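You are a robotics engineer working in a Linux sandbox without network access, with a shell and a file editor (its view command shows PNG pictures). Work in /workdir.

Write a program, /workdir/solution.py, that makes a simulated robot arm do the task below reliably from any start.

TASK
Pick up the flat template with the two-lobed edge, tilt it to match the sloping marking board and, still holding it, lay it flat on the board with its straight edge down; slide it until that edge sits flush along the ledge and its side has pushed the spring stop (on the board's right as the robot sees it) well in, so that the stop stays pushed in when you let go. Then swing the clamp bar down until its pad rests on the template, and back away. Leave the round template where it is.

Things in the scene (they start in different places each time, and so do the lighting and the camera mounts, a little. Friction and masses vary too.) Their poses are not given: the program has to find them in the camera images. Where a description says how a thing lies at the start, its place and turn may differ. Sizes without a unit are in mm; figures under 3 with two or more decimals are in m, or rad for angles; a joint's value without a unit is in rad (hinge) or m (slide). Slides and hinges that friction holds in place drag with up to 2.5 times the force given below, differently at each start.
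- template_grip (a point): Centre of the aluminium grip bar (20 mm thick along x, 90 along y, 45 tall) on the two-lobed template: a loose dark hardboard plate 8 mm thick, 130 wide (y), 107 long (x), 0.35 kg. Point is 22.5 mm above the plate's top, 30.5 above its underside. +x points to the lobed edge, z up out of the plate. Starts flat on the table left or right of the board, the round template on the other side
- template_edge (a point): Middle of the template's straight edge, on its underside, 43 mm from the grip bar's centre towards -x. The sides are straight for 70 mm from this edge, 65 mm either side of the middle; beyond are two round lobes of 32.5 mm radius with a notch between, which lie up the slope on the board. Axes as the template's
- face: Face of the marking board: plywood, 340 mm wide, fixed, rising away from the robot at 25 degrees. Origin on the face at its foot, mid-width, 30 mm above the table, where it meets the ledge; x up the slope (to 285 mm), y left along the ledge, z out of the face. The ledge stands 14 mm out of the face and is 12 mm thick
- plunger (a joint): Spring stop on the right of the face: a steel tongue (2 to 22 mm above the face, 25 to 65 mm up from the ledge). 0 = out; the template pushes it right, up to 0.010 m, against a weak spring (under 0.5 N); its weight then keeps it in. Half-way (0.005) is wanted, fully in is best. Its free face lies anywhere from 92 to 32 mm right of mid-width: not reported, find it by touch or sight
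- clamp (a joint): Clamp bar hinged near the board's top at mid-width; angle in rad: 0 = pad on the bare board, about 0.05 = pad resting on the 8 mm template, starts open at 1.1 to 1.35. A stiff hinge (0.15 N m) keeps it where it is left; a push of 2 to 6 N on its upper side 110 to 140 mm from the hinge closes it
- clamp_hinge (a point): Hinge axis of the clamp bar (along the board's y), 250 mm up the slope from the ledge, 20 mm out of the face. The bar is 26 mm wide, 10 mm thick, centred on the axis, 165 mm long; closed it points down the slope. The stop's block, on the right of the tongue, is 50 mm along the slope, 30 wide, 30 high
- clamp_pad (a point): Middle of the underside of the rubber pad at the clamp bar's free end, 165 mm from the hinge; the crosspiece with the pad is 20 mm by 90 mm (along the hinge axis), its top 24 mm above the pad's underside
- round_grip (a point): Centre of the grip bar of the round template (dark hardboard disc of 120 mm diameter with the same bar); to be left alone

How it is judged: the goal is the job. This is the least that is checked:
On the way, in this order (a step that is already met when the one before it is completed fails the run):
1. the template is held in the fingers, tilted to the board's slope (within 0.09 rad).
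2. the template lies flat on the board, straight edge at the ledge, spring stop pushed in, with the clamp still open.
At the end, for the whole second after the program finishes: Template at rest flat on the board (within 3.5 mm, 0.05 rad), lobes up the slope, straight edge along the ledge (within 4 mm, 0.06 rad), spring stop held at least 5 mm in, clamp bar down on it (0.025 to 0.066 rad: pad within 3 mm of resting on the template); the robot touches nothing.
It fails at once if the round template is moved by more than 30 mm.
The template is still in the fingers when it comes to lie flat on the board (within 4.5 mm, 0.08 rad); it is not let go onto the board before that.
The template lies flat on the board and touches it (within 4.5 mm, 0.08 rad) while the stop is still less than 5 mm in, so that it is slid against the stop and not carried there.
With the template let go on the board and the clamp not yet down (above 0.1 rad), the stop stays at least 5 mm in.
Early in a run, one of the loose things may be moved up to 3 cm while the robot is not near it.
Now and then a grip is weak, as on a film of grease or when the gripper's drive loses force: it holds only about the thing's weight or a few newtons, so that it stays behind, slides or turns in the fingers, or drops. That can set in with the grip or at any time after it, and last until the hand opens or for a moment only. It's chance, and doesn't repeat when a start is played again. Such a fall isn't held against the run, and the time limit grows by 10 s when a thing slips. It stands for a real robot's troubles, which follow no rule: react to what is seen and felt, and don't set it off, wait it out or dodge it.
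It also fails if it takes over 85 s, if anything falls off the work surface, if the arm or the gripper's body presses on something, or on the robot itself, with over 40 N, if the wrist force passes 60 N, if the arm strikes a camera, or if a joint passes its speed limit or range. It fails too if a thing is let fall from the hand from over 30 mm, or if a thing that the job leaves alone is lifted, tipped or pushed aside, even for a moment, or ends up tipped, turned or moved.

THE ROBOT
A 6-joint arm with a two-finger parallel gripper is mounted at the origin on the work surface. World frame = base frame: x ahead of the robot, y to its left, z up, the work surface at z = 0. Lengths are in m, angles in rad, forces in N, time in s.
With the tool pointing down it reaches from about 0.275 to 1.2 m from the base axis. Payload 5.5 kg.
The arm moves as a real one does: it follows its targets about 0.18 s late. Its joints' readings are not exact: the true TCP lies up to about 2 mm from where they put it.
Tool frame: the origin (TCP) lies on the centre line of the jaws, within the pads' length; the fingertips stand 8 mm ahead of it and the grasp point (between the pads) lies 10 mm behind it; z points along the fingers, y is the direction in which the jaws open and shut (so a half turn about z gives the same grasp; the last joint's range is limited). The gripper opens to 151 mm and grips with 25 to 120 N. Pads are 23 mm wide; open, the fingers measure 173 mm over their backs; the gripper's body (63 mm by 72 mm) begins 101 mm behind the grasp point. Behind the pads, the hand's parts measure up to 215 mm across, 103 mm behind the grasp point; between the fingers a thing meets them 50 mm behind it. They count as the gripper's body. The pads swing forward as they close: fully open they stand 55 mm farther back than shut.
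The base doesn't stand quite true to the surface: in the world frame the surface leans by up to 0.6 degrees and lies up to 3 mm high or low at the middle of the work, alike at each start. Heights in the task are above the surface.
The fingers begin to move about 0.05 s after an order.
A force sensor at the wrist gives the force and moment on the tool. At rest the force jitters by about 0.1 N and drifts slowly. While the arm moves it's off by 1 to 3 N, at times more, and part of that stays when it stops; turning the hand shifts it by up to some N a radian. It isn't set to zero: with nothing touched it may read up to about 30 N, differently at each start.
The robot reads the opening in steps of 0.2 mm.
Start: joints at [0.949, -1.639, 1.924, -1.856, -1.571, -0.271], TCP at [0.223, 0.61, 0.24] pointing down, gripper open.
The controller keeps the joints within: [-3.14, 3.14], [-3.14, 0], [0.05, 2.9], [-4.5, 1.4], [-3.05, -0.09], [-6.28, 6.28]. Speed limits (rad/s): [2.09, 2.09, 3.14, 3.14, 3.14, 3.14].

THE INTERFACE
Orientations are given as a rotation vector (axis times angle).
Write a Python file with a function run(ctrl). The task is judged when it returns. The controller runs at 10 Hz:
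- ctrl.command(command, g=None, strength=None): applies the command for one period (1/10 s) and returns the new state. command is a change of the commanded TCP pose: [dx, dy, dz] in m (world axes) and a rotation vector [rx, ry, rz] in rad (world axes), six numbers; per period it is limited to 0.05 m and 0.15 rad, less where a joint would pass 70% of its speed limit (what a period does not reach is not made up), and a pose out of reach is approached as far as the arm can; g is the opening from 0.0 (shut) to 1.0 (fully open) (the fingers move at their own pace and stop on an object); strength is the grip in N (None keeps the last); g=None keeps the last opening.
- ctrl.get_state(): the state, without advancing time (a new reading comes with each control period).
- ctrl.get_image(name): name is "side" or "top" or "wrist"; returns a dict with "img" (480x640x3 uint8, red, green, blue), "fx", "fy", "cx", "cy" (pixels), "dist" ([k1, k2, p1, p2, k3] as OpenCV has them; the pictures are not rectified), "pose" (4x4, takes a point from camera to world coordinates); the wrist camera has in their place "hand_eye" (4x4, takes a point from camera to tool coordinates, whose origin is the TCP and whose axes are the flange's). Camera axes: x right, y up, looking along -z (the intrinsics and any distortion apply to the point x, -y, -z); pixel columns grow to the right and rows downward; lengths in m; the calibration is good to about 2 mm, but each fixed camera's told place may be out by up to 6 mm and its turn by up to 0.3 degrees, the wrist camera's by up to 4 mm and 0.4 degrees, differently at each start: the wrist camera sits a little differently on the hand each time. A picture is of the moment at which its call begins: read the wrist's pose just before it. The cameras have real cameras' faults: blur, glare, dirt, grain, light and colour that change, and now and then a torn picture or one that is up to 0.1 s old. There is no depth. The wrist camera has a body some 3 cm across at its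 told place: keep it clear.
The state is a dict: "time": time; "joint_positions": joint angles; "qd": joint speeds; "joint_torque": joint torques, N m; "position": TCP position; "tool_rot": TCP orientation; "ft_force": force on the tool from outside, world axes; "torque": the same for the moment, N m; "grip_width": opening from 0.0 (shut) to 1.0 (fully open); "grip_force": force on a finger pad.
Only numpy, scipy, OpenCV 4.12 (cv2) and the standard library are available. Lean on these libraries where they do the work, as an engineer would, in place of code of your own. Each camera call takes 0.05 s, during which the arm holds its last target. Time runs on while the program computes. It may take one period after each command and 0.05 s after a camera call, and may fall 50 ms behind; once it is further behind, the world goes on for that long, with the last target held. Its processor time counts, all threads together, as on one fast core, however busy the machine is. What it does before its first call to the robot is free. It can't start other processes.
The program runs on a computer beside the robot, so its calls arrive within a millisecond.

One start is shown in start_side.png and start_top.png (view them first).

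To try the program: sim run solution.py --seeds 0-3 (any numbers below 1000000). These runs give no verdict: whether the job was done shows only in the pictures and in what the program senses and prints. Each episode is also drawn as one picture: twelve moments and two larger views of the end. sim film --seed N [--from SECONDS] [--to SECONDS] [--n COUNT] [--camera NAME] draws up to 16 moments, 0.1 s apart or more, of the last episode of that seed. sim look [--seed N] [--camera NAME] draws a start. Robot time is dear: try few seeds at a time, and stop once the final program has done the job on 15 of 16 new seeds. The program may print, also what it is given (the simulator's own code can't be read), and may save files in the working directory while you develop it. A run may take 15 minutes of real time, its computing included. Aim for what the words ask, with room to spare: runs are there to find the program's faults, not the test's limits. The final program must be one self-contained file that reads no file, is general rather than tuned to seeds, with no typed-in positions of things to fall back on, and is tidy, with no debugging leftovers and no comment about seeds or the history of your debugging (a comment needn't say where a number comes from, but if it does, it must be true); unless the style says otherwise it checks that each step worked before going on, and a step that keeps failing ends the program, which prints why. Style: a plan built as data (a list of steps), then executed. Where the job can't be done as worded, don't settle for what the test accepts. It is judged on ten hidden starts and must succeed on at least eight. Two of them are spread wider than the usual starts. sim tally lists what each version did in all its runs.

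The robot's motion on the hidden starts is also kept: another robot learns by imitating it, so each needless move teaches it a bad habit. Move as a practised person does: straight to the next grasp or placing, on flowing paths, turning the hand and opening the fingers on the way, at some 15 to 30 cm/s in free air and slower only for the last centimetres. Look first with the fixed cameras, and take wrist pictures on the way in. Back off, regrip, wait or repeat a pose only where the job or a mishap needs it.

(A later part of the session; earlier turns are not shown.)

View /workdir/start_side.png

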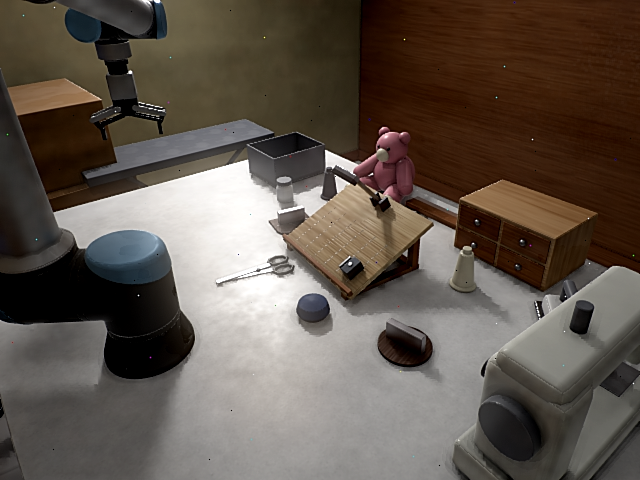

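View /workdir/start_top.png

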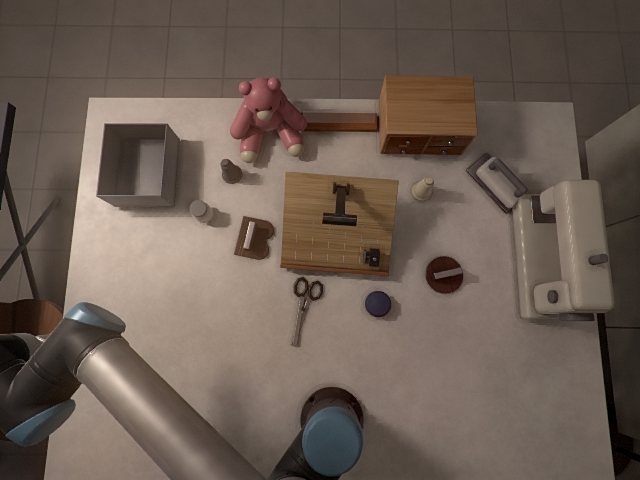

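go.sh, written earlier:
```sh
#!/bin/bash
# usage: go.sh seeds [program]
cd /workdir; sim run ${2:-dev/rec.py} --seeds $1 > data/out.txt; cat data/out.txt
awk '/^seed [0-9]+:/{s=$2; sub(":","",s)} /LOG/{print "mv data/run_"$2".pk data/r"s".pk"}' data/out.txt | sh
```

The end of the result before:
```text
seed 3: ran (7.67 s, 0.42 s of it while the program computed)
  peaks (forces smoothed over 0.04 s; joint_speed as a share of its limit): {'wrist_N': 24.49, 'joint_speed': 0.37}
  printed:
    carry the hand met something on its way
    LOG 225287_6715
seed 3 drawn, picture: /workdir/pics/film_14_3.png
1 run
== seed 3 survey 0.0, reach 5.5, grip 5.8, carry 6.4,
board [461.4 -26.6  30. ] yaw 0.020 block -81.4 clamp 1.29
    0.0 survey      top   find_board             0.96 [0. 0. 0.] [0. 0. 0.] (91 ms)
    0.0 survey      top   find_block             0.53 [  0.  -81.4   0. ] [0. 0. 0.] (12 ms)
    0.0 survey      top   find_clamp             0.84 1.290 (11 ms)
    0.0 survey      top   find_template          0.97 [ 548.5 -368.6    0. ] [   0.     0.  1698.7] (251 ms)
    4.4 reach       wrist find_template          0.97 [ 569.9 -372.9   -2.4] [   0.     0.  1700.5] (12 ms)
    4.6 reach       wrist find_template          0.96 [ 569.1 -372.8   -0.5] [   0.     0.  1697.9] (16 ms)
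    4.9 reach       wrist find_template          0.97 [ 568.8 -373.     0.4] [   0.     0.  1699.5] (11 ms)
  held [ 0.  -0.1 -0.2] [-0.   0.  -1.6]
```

```bash
cd /workdir; python3 - <<'E'
import pickle,numpy as np
np.set_printoptions(precision=1,suppress=True,linewidth=200)
L=pickle.load(open('data/r3.pk','rb'))
for c,g,st,n in L['steps']: print('%.2f'%st['time'],n,c[:3]*1e3,c[3:]*100,st['position']*1e3,st['ft_force'],'%.1f %.0f'%(st['grip_width']*151,st['grip_force']))
E
```

```text
0.57 reach [ 1.5 -5.8 -0.4] [-0.  -0.  -0.6] [223.5 610.  240. ] [6.7 0.6 0.7] 146.5 0
0.67 reach [ 1.5 -5.8 -0.4] [-0.  -0.  -0.6] [224.3 607.1 239.8] [6.9 0.6 0.4] 134.6 0
0.77 reach [  3.6 -13.5  -0.9] [-0.  -0.  -1.5] [225.7 601.9 239.5] [ 6.4  0.7 -0.1] 118.9 0
0.87 reach [  5.1 -19.5  -1.3] [-0.  -0.  -2.2] [228.3 592.2 238.8] [ 7.3  1.7 -0.2] 100.1 0
0.97 reach [  6.5 -24.6  -1.6] [-0.  -0.  -2.7] [232.5 576.9 237.9] [ 6.3  1.4 -0.3] 80.7 0
1.07 reach [  7.  -26.6  -1.7] [-0. -0. -3.] [238.1 556.5 236.8] [ 6.8  1.  -0.4] 64.6 0
1.17 reach [  7.  -26.6  -1.7] [-0. -0. -3.] [244.7 532.4 235.3] [7. 1. 0.] 56.1 0
1.27 reach [  7.  -26.6  -1.7] [-0. -0. -3.] [251.6 506.7 233.7] [7.  0.2 0.8] 56.1 0
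1.37 reach [  7.  -26.6  -1.7] [-0. -0. -3.] [258.6 480.4 232.1] [ 6.3 -0.6  1.9] 56.1 0
1.47 reach [  7.  -26.6  -1.7] [-0. -0. -3.] [265.6 453.8 230.3] [ 7.5 -0.3  0.2] 56.1 0
1.57 reach [  7.  -26.6  -1.7] [-0. -0. -3.] [272.6 427.3 228.6] [ 6.7 -1.1  0.7] 56.1 0
1.67 reach [  7.  -26.6  -1.7] [-0. -0. -3.] [279.7 400.6 226.9] [ 6.2 -0.1  0.6] 56.1 0
1.77 reach [  7.  -26.6  -1.7] [-0. -0. -3.] [286.7 374.  225.1] [ 7.1 -0.6  1.2] 56.1 0
1.87 reach [  7.  -26.6  -1.7] [-0. -0. -3.] [293.7 347.4 223.3] [ 7.3 -0.7 -0.2] 56.1 0
1.97 reach [  7.  -26.6  -1.7] [-0. -0. -3.] [300.7 320.8 221.5] [ 7.4 -0.9  0.2] 56.1 0
2.07 reach [  7.  -26.6  -1.7] [-0. -0. -3.] [307.7 294.3 219.7] [ 5.7 -0.6  0.9] 56.1 0
2.17 reach [  7.  -26.6  -1.7] [-0. -0. -3.] [314.8 267.7 218. ] [6.3 0.1 0.2] 56.1 0
2.27 reach [  7.  -26.6  -1.7] [-0. -0. -3.] [321.8 241.2 216.2] [ 8.1 -0.1  0.4] 56.1 0
2.37 reach [  7.  -26.6  -1.7] [-0. -0. -3.] [328.8 214.7 214.4] [7.6 0.4 0.5] 56.1 0
2.47 reach [  7.  -26.6  -1.7] [-0. -0. -3.] [335.8 188.2 212.6] [ 6.7 -0.4  0.6] 56.1 0
2.57 reach [  7.2 -26.5  -1.7] [-0. -0. -3.] [342.8 161.7 210.8] [ 6.1 -0.5  0.1] 56.1 0
2.67 reach [  7.6 -26.4  -1.7] [-0.  -0.  -2.9] [349.9 135.2 209. ] [ 7.7  0.2 -1.7] 56.1 0
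2.77 reach [  7.9 -26.3  -1.7] [-0.  -0.  -2.9] [357.3 108.8 207.3] [ 7.2 -0.9 -0.2] 56.1 0
2.87 reach [  8.3 -26.2  -1.7] [-0.  -0.  -2.9] [364.9  82.5 205.5] [ 7.3 -0.8 -0.2] 56.1 0
2.97 reach [  8.6 -26.1  -1.7] [-0.  -0.  -2.9] [372.9  56.3 203.8] [ 7.4 -1.1 -0.5] 56.1 0
3.07 reach [  9.  -26.   -1.7] [-0.  -0.  -2.9] [381.2  30.2 202.1] [ 6.1 -1.4  1. ] 56.1 0
3.17 reach [  9.3 -25.9  -1.7] [-0.  -0.  -2.9] [389.9   4.1 200.5] [ 6.7 -0.  -0.1] 56.1 0
3.27 reach [  9.7 -25.7  -1.7] [-0.  -0.  -2.9] [398.9 -21.8 198.9] [ 7.1 -0.4  0.1] 56.1 0
3.37 reach [ 10.  -25.6  -1.7] [-0.  -0.  -2.9] [408.3 -47.6 197.3] [ 6.3 -1.1 -0.5] 56.1 0
3.47 reach [ 10.4 -25.5  -1.7] [-0.  -0.  -2.8] [418.  -73.3 195.6] [ 6.6 -0.5  0.1] 56.1 0
3.57 reach [ 10.7 -25.3  -1.7] [-0.  -0.  -2.8] [428.1 -98.9 194.1] [ 5.8 -0.2  1. ] 56.1 0
3.67 reach [ 11.1 -25.2  -1.7] [-0.  -0.  -2.8] [ 438.5 -124.4  192.5] [ 7.1 -0.7  0.8] 56.1 0
3.77 reach [ 11.4 -25.   -1.6] [-0.  -0.  -2.8] [ 449.2 -149.7  190.8] [ 7.5 -0.4  1.2] 56.1 0
3.87 reach [ 11.5 -25.   -1.6] [-0.  -0.  -2.8] [ 460.2 -174.8  189.2] [ 6.7 -0.   0.1] 56.1 0
3.97 reach [ 11.5 -25.   -1.6] [-0.  -0.  -2.8] [ 471.6 -200.   187.7] [ 6.9 -0.9  1. ] 56.1 0
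4.07 reach [ 11.5 -25.   -1.6] [-0.  -0.  -2.8] [ 483. -225.  186.] [ 7.4 -1.3  0.5] 56.1 0
4.17 reach [ 11.5 -25.   -1.6] [-0.  -0.  -2.8] [ 494.5 -250.   184.4] [ 7.5 -0.4 -0. ] 56.1 0
4.27 reach [ 11.4 -24.8  -3.5] [-0.  -0.  -2.8] [ 506.  -275.   182.7] [ 8.2 -0.6  0.1] 56.1 0
4.37 reach [ 10.7 -23.2  -9.9] [-0.  -0.  -2.6] [ 517.5 -299.9  179.8] [ 7.2 -1.7  1.4] 56.1 0
4.52 reach [ 19.6 -19.4 -17.9] [-0.  -0.  -1.8] [ 532.4 -331.2  170.5] [ 5.6 -0.1  0.8] 56.1 0
4.62 reach [  9.7  -9.8 -24.2] [-0.  -0.  -0.9] [ 545.1 -348.1  159.2] [ 7.1 -1.4  1.5] 56.1 0
4.77 reach [  2.5  -1.8 -21.6] [-0.  -0.  -0.3] [ 560.1 -364.9  134.1] [ 7.  -1.5  0.3] 56.1 0
4.87 reach [  0.7  -0.1 -19.7] [ 0.   0.  -0.1] [ 565.  -369.9  117. ] [ 7.3 -0.4  0.3] 56.1 0
5.02 reach [  0.2  -0.3 -16.2] [ 0.  -0.   0.1] [ 567.8 -372.1   92.1] [ 7.6 -0.9 -0. ] 56.1 0
5.12 reach [  0.    0.  -10.9] [0. 0. 0.] [ 568.5 -372.8   78.6] [ 7.7 -1.4  0.2] 56.1 0
5.22 reach [ 0.   0.  -9.8] [0. 0. 0.] [ 568.7 -372.9   65.9] [ 6.8 -1.5 -0. ] 56.1 0
5.32 reach [ 0.   0.  -9.8] [0. 0. 0.] [ 568.8 -373.    54.9] [ 7.4 -1.4  0.7] 56.1 0
5.42 reach [ 0.   0.  -8.4] [0. 0. 0.] [ 568.8 -373.    44.7] [ 7.  -0.7  0.4] 56.1 0
5.52 reach [ 0.   0.  -2.9] [0. 0. 0.] [ 568.8 -372.9   35.8] [ 6.9 -0.5 -0.6] 56.1 0
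5.62 grip [0. 0. 0.] [0. 0. 0.] [ 568.7 -372.8   29.9] [ 7.2 -0.8 -0.6] 49.7 0
5.72 grip [0. 0. 0.] [0. 0. 0.] [ 568.7 -372.9   27.3] [ 7.  -0.6  0.5] 33.8 0
5.82 grip [0. 0. 0.] [0. 0. 0.] [ 568.8 -373.1   26.5] [-1.1  5.9 24. ] 18.4 48
5.97 carry [0. 0. 3.] [0. 0. 0.] [ 569.3 -373.5   27.1] [ 8.6 -2.1  3. ] 17.4 80
6.07 carry [ 1.2 -1.2 -3.7] [-0.1 -0.1 -0. ] [ 568.9 -373.    27.2] [ 6.4 -0.3 -3.2] 17.1 80
6.17 carry [0. 0. 0.] [0. 0. 0.] [ 569.7 -373.8   27. ] [ 4.3  1.8 14.6] 17.1 83
6.27 carry [0. 0. 0.] [0. 0. 0.] [ 570.5 -374.6   26.9] [ 3.3  2.9 21.1] 17.1 84
6.37 carry [0. 0. 0.] [0. 0. 0.] [ 570.8 -374.9   26.9] [ 3.   3.  23.1] 17.1 85
```

```bash
cd /workdir; python3 - <<'E'
s=open('solution.py').read()
s=s.replace("GRIP_STRENGTH = 80","GRIP_STRENGTH = 60")
s=s.replace("self.goal, shift, usual = corners[-1], np.zeros(6), self.force","self.goal, shift = corners[-1], np.zeros(6)")
s=s.replace("""            self.step(coords + shift)
            if norm(self.force - usual) > BUMP_FORCE:
                self.give_way(self.force - usual)
                raise Failed("the hand met something on its way")
            usual = usual + 0.2 * (self.force - usual)
""","""            heading = coords[:3] + shift[:3] - self.state["position"]
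            heading /= norm(heading) + 1e-9
            self.step(coords + shift)
            push = self.force - self.free_force
            if norm(push - heading * max(push @ heading, 0)) > BUMP_FORCE:
                self.give_way(-heading)
                raise Failed("the hand met something on its way")
            self.free_force = self.free_force + np.clip(0.3 * push, -0.5, 0.5)
""")
s=s.replace("self.usual_force = self.force","self.free_force = self.force        # what the wrist reads when nothing is touched")
s=s.replace("""    def give_way(self, push):
        self.step(to_coords(pose(2 * MM * push / norm(push)) @ self.tool, self.coords[5]))""","""    def give_way(self, direction):
        self.step(to_coords(pose(3 * MM * direction) @ self.tool, self.coords[5]))""")
open('solution.py','w').write(s)
E
dev/go.sh 3; python3 dev/an.py 3 -v -c
```

```text
seed 3: ran (18.23 s, 0.38 s of it while the program computed)
  peaks (forces smoothed over 0.04 s; joint_speed as a share of its limit): {'wrist_N': 20.31, 'joint_speed': 0.62}
  printed:
    0.565229799380423 0.08
    LOG 225338_7621
seed 3 drawn, picture: /workdir/pics/film_15_3.png
1 run
== seed 3 survey 0.0, reach 5.5, grip 5.8, carry 9.0, lay flat 9.3, slide to ledge 10.1, push stop 11.1, let go 11.3, close clamp 15.8, back away 16.9,
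board [461.4 -26.6  30. ] yaw 0.020 block -81.4 clamp 1.29
    0.0 survey      top   find_board             0.96 [0. 0. 0.] [0. 0. 0.] (83 ms)
    0.0 survey      top   find_block             0.53 [  0.  -81.4   0. ] [0. 0. 0.] (7 ms)
    0.0 survey      top   find_clamp             0.84 1.290 (12 ms)
    0.0 survey      top   find_template          0.97 [ 548.5 -368.6    0. ] [   0.     0.  1698.7] (223 ms)
    4.3 reach       wrist find_template          0.97 [ 569.9 -372.9   -2.4] [   0.     0.  1700.4] (11 ms)
    4.6 reach       wrist find_template          0.97 [ 569.1 -372.8   -0.6] [   0.     0.  1697.7] (12 ms)
    4.8 reach       wrist find_template          0.97 [ 568.8 -372.9    0.4] [   0.     0.  1699.2] (11 ms)
    8.1 carry       wrist find_template_in_hand  0.84 [ 0.1 -0.5 -1.5] [-49.1   0.   -1.9] (4 ms)
    8.1 carry       wrist refine_board           0.22 [0. 0. 0.] [0. 0. 0.] (4 ms)
    8.3 carry       wrist find_template_in_hand  0.93 [ 0.1 -0.6 -1.5] [-63.9   0.1  -1.9] (4 ms)
    8.3 carry       wrist refine_board           0.40 [0. 0. 0.] [0. 0. 0.] (3 ms)
    8.6 carry       wrist find_template_in_hand  0.87 [ 0.1 -0.3 -1.9] [-57.2   0.1  -1.9] (4 ms)
    8.6 carry       wrist refine_board           0.00 [-3.4e-02  8.6e+10  1.8e+00] [-0. -0. 10.] (3 ms)
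   11.1 push stop   wrist find_template_in_hand  0.64 [ 0.1 -1.9 -3.8] [-192.     0.2   -1.9] (55 ms)
   11.1 push stop   wrist refine_board           0.00 [-6.2e-01 -2.6e+10  1.7e+00] [-0.  -0.   9.2] (6 ms)
   12.0 close clamp wrist refine_board           0.37 [0. 0. 0.] [0. 0. 0.] (4 ms)
   12.0 close clamp wrist find_template          0.63 [ 40.7 -13.3   0.2] [-141.4    2.8   47.2] (11 ms)
   16.9 back away   wrist find_clamp             0.57 0.080 (4 ms)
  held [ 0.1 -0.1 -0.2] [ 0.  -0.  -1.9]
  9.1 lay flat       cmd [ 0.  -0.  -0.6] pos [51.4  7.9 34.2] F [-0.7  1.  -0.2] w 17.9 gf 60
  9.2 lay flat       cmd [ 0.  -0.  -0.6] pos [51.4  8.  32. ] F [-1.2  1.6  5. ] w 17.9 gf 61
  9.3 lay flat       cmd [-0.   0.   1.7] pos [51.8  7.8 31.1] F [-2.3  3.4 13.2] w 17.9 gf 62
  9.4 slide to ledge cmd [-2.5  0.   0.1] pos [51.7  7.6 31.5] F [-0.7 -0.1  7.8] w 17.9 gf 61
  9.5 slide to ledge cmd [-2.5  0.   0. ] pos [50.7  7.5 31.9] F [0.7 0.1 5.4] w 17.9 gf 61
  9.6 slide to ledge cmd [-1.4  0.   0. ] pos [48.5  7.7 31.9] F [0.5 0.4 4.7] w 17.9 gf 61
  9.7 slide to ledge cmd [-1.4  0.  -0. ] pos [46.7  7.7 32. ] F [0.4 0.5 4.5] w 17.9 gf 61
  9.8 slide to ledge cmd [-1.4 -0.  -0. ] pos [45.1  7.7 32. ] F [0.4 0.6 4.4] w 17.9 gf 61
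  9.9 slide to ledge cmd [-1.4 -0.  -0. ] pos [43.6  7.7 32. ] F [0.7 0.3 4.5] w 17.9 gf 61
 10.0 slide to ledge cmd [-1.4 -0.  -0. ] pos [42.5  7.7 32.1] F [6.1 1.2 3.8] w 17.9 gf 61
 10.1 slide to ledge cmd [2.8 0.  0. ] pos [42.2  7.5 32.5] F [10.   1.4  1.4] w 17.9 gf 60
 10.2 push stop      cmd [ 0.3 -2.5 -0. ] pos [42.5  7.4 32.4] F [6.2 3.3 3.6] w 17.9 gf 61
 10.3 push stop      cmd [ 0.1 -2.5 -0. ] pos [42.7  6.3 32.2] F [3.  2.1 4.7] w 17.9 gf 61
 10.4 push stop      cmd [ 0.  -2.5 -0. ] pos [42.9  4.3 32.1] F [1.3 2.4 5. ] w 17.9 gf 61
 10.5 push stop      cmd [-0.1 -2.5  0. ] pos [42.9  2.  32. ] F [0.3 2.2 5.5] w 17.9 gf 61
 10.6 push stop      cmd [-0.1 -2.5  0. ] pos [42.8 -0.4 31.9] F [0.9 2.5 5.3] w 17.9 gf 61
 10.7 push stop      cmd [-0.1 -2.5  0. ] pos [42.8 -2.9 32. ] F [0.7 2.4 5.2] w 17.9 gf 61
 10.8 push stop      cmd [-0.1 -2.   0. ] pos [42.8 -5.4 32. ] F [1.  2.7 5.4] w 17.9 gf 61
 10.9 push stop      cmd [-0.1 -0.9  0. ] pos [42.7 -7.5 32. ] F [1.4 4.7 6.8] w 17.9 gf 61
 11.0 push stop      cmd [-0.1 -0.9  0. ] pos [42.7 -8.8 32. ] F [ 2.  10.1 10.9] w 17.9 gf 62
 11.1 push stop      cmd [-0.   2.4  0. ] pos [42.7 -9.4 32. ] F [ 2.2 12.9 12.8] w 17.9 gf 62
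 11.2 let go         cmd [0. 0. 0.] pos [42.5 -9.1 32. ] F [1.  0.3 4.3] w 24.3 gf 0
 11.3 let go         cmd [0. 0. 0.] pos [42.4 -8.9 32. ] F [0.9 0.6 4.1] w 40.2 gf 0
 11.4 close clamp    cmd [0.  0.  2.9] pos [42.4 -8.9 32.2] F [0.9 0.5 3.7] w 45.9 gf 0
 11.5 close clamp    cmd [-0.  -0.   8.6] pos [42.3 -8.8 34. ] F [0.6 0.7 3.5] w 45.9 gf 0
 11.6 close clamp    cmd [-0.  -0.  14.4] pos [42.3 -8.8 39.6] F [1.  0.1 3.3] w 45.9 gf 0
 11.7 close clamp    cmd [ 0.2 -0.  20.2] pos [42.4 -8.9 50.1] F [0.9 0.8 2.3] w 45.9 gf 0
 11.8 close clamp    cmd [ 5.4  0.  25.1] pos [43.  -9.2 66.1] F [0.1 0.6 2.3] w 45.9 gf 0
 11.9 close clamp    cmd [11.3 -0.  25. ] pos [46.5 -9.6 86.9] F [1.4 0.7 3.1] w 45.9 gf 0
 12.0 close clamp    cmd [11.6  0.  24.9] pos [ 54.1  -9.8 110.4] F [0.6 0.3 3.2] w 45.9 gf 0
 12.2 close clamp    cmd [11.6  0.  24.9] pos [ 67.5  -9.7 142.7] F [ 0.2 -0.   4.2] w 39.7 gf 0
 12.3 close clamp    cmd [11.6  0.  24.9] pos [ 76.2  -9.4 162.7] F [0.4 0.8 4.5] w 23.6 gf 0
 12.4 close clamp    cmd [11.6  0.  24.9] pos [ 86.8  -9.4 185.7] F [0.6 1.2 3.6] w 7.7 gf 0
 12.5 close clamp    cmd [14.1  0.2 20.3] pos [ 98.2  -9.4 209.6] F [0.6 0.3 4.1] w 0.0 gf 0
 12.6 close clamp    cmd [16.6  0.6  9.4] pos [110.8  -9.1 231.5] F [-0.7  0.5  4.6] w 0.0 gf 0
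 12.7 close clamp    cmd [19.8  0.9 -1.2] pos [125.2  -8.7 247.3] F [-0.3  1.3  6. ] w 0.0 gf 0
 12.8 close clamp    cmd [22.3  1.2 -9.9] pos [142.1  -8.2 254.6] F [-0.9  0.5  6.1] w 0.0 gf 0
 12.9 close clamp    cmd [ 24.8   1.4 -11.6] pos [162.1  -7.7 253.2] F [0.  0.4 5.1] w 0.0 gf 0
 13.0 close clamp    cmd [ 24.3   1.4 -11.4] pos [185.1  -7.  245.8] F [1.2 0.8 5.1] w 0.0 gf 0
 13.1 close clamp    cmd [20.6  1.2 -9.6] pos [209.4  -5.8 235.5] F [ 1.6 -0.1  5. ] w 0.0 gf 0
 13.2 close clamp    cmd [15.   0.9 -9.3] pos [231.9  -4.4 224.4] F [2.2 0.6 3.8] w -0.0 gf 0
 13.3 close clamp    cmd [  4.9   0.6 -12.4] pos [250.1  -2.9 213.4] F [ 3.  -0.7  4.9] w -0.0 gf 0
 13.4 close clamp    cmd [ -5.9   0.3 -15.3] pos [260.8  -1.7 201.1] F [ 4.3 -0.2  5.1] w -0.0 gf 0
 13.5 close clamp    cmd [-10.2   0.  -12.2] pos [262.3  -0.8 187.1] F [3.9 0.5 3.2] w -0.0 gf 0
 13.6 close clamp    cmd [ -9.9  -0.  -10.9] pos [257.1  -0.4 173.9] F [0.9 0.4 2.7] w -0.0 gf 0
 13.7 close clamp    cmd [-10.4  -0.  -10.4] pos [248.7  -0.1 162. ] F [1.6 0.2 4.1] w -0.0 gf 0
 13.8 close clamp    cmd [-13.6   0.   -5.4] pos [238.9  -0.2 151.3] F [ 2.2 -0.3  4.4] w -0.0 gf 0
 13.9 close clamp    cmd [-13.7   0.   -5.3] pos [227.3  -0.2 143.3] F [ 2.5 -0.2  4.4] w 0.0 gf 0
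 14.0 close clamp    cmd [-13.1  -0.   -6.6] pos [214.6  -0.2 137. ] F [0.8 0.8 5.5] w 0.0 gf 0
 14.1 close clamp    cmd [-12.6  -0.   -7.6] pos [201.5  -0.2 130.7] F [1.5 1.2 7.5] w 0.0 gf 1
 14.2 close clamp    cmd [-12.2   0.   -8.3] pos [188.8  -0.2 123.6] F [3.7 0.8 4.4] w -0.0 gf 1
 14.3 close clamp    cmd [-11.7  -0.   -8.9] pos [176.4  -0.3 115.9] F [4.  0.8 4.4] w -0.0 gf 1
 14.4 close clamp    cmd [-10.7   0.  -10. ] pos [164.4  -0.2 107.4] F [3.7 0.8 5.5] w -0.0 gf 1
 14.5 close clamp    cmd [ -9.   -0.  -11.6] pos [153.2  -0.2  97.9] F [3.  0.8 5.1] w 0.0 gf 1
 14.6 close clamp    cmd [ -6.7   0.  -13. ] pos [143.2  -0.2  87.2] F [ 1.4 -0.5  7.6] w 0.0 gf 2
 14.7 close clamp    cmd [ -3.8  -0.  -10.5] pos [135.1  -0.2  75.4] F [0.3 0.2 8.2] w 0.0 gf 2
 14.8 close clamp    cmd [-1.8 -0.  -6.2] pos [129.2  -0.1  64.3] F [ 3.6 -0.1  3.6] w 0.0 gf 0
 14.9 close clamp    cmd [-0.9  0.  -3.1] pos [125.5  -0.1  55.9] F [0.3 0.5 8. ] w 0.0 gf 2
 15.0 close clamp    cmd [ 0.  -0.  -0.6] pos [123.7  -0.1  50.6] F [1.5 0.4 7.3] w 0.0 gf 2
 15.1 close clamp    cmd [ 0.  -0.  -0.6] pos [122.8  -0.   47.9] F [2.  0.1 6.1] w 0.0 gf 1
 15.2 close clamp    cmd [ 0.  -0.  -0.6] pos [122.6  -0.1  46.5] F [2.7 0.8 6.3] w 0.0 gf 1
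 15.3 close clamp    cmd [ 0.  -0.  -0.6] pos [122.6  -0.1  45.6] F [2.2 0.6 6.2] w 0.0 gf 1
 15.4 close clamp    cmd [ 0.  -0.  -0.6] pos [122.5  -0.   44.9] F [2.3 0.9 6.3] w 0.0 gf 1
 15.5 close clamp    cmd [ 0.  -0.  -0.6] pos [122.4  -0.   44.3] F [1.9 1.1 6.1] w -0.0 gf 1
 15.6 close clamp    cmd [ 0.  -0.  -0.6] pos [122.4  -0.   43.7] F [1.8 1.5 6.9] w -0.0 gf 1
 15.7 close clamp    cmd [ 0.  -0.  -0.6] pos [122.6  -0.   43.2] F [ 1.6  2.8 17.7] w -0.0 gf 7
 15.8 close clamp    cmd [-0.   0.   1.3] pos [122.8  -0.1  43.1] F [ 0.7  4.  25.5] w 0.0 gf 11
 15.9 back away      cmd [ 0.4 -0.   3.1] pos [122.6  -0.1  43.4] F [ 0.5  1.8 11.6] w -0.0 gf 4
 16.0 back away      cmd [1.1 0.  7.8] pos [122.4   0.   45.2] F [ 1.2 -0.3  3.4] w -0.0 gf 0
 16.1 back away      cmd [ 1.9 -0.  13.5] pos [123.   -0.   50.4] F [0.  0.7 2.4] w -0.0 gf 0
 16.2 back away      cmd [ 2.6  0.  18.9] pos [124.4  -0.   60.3] F [ 1.2 -0.3  3. ] w -0.0 gf 0
 16.3 back away      cmd [ 3.4 -0.  24.2] pos [126.6  -0.1  75.3] F [ 1.5 -0.   3.5] w -0.0 gf 0
 16.4 back away      cmd [ 3.4 -0.  24.2] pos [129.6  -0.2  95.2] F [0.9 0.3 4. ] w -0.0 gf 0
 16.5 back away      cmd [ 2.6  0.  18.9] pos [133.1  -0.3 117.5] F [0.8 0.2 3.9] w 0.0 gf 0
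 16.6 back away      cmd [ 1.9 -0.  13.5] pos [136.1  -0.3 138.2] F [0.9 0.8 5.4] w 0.0 gf 0
 16.7 back away      cmd [1.1 0.  7.8] pos [138.4  -0.3 154.9] F [1.4 0.1 5. ] w -0.0 gf 0
 16.8 back away      cmd [ 0.4 -0.   3.1] pos [139.9  -0.2 166.6] F [1.3 0.6 4.7] w 0.0 gf 0
 16.9 back away      cmd [0. 0. 0.] pos [140.6  -0.1 173.4] F [0.9 0.8 4.6] w 0.0 gf 0
```

```bash
cd /workdir; cat > dev/show.py <<'E'
import sys,pickle; sys.path.insert(0,'/workdir')
from solution import *
def mk(sh):
    st=sh[2]
    v=View(sh[1],pose(st['position'],st['tool_rot']),st['grip_width']*.151) if sh[0]=='wrist' else View(sh[1])
    v.im=np.clip(np.exp(v.log)-12,0,255).astype(np.uint8)[...,::-1].copy(); return v
def draw(v,shape,T,col):
    for p in v.outline(shape,T)[1]: cv2.circle(v.im,tuple(np.rint(p).astype(int)),1,col,-1)
if __name__=='__main__':
  L=pickle.load(open(f'data/r{sys.argv[1]}.pk','rb')); idx=[int(a) for a in sys.argv[2:]] or range(len(L['shots']))
  ims=[]
  for i in idx:
    sh=L['shots'][i]; v=mk(sh)
    cv2.drawContours(v.im,cv2.findContours(v.clear,cv2.RETR_LIST,cv2.CHAIN_APPROX_SIMPLE)[0],-1,(255,0,0),1)
    for j,n,r,t in L['fits']:
        if j!=i: continue
        if 'clamp' in n: draw(v,CROSSPIECE,clamp_at(L['marks'][-1][3]['board'],r[1]),(0,0,255))
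        else: draw(v,FACE if 'board' in n else BLOCK if 'block' in n else PLATE,r[1],(0,255,0) if 'templ' in n else (0,0,255))
    cv2.putText(v.im,'%d %s %.1f'%(i,sh[3],sh[2]['time']),(10,470),0,.7,(0,255,255),2); ims.append(v.im)
  w=3 if len(ims)>4 else 2
  ims+=[ims[0]*0]*(-len(ims)%w)
  cv2.imwrite('pics/m0.png',np.vstack([np.hstack(ims[r:r+w]) for r in range(0,len(ims),w)]))
E
python3 dev/show.py 3 4 5 6 7 8 9 10 0 1
```

View /workdir/pics/m0.png

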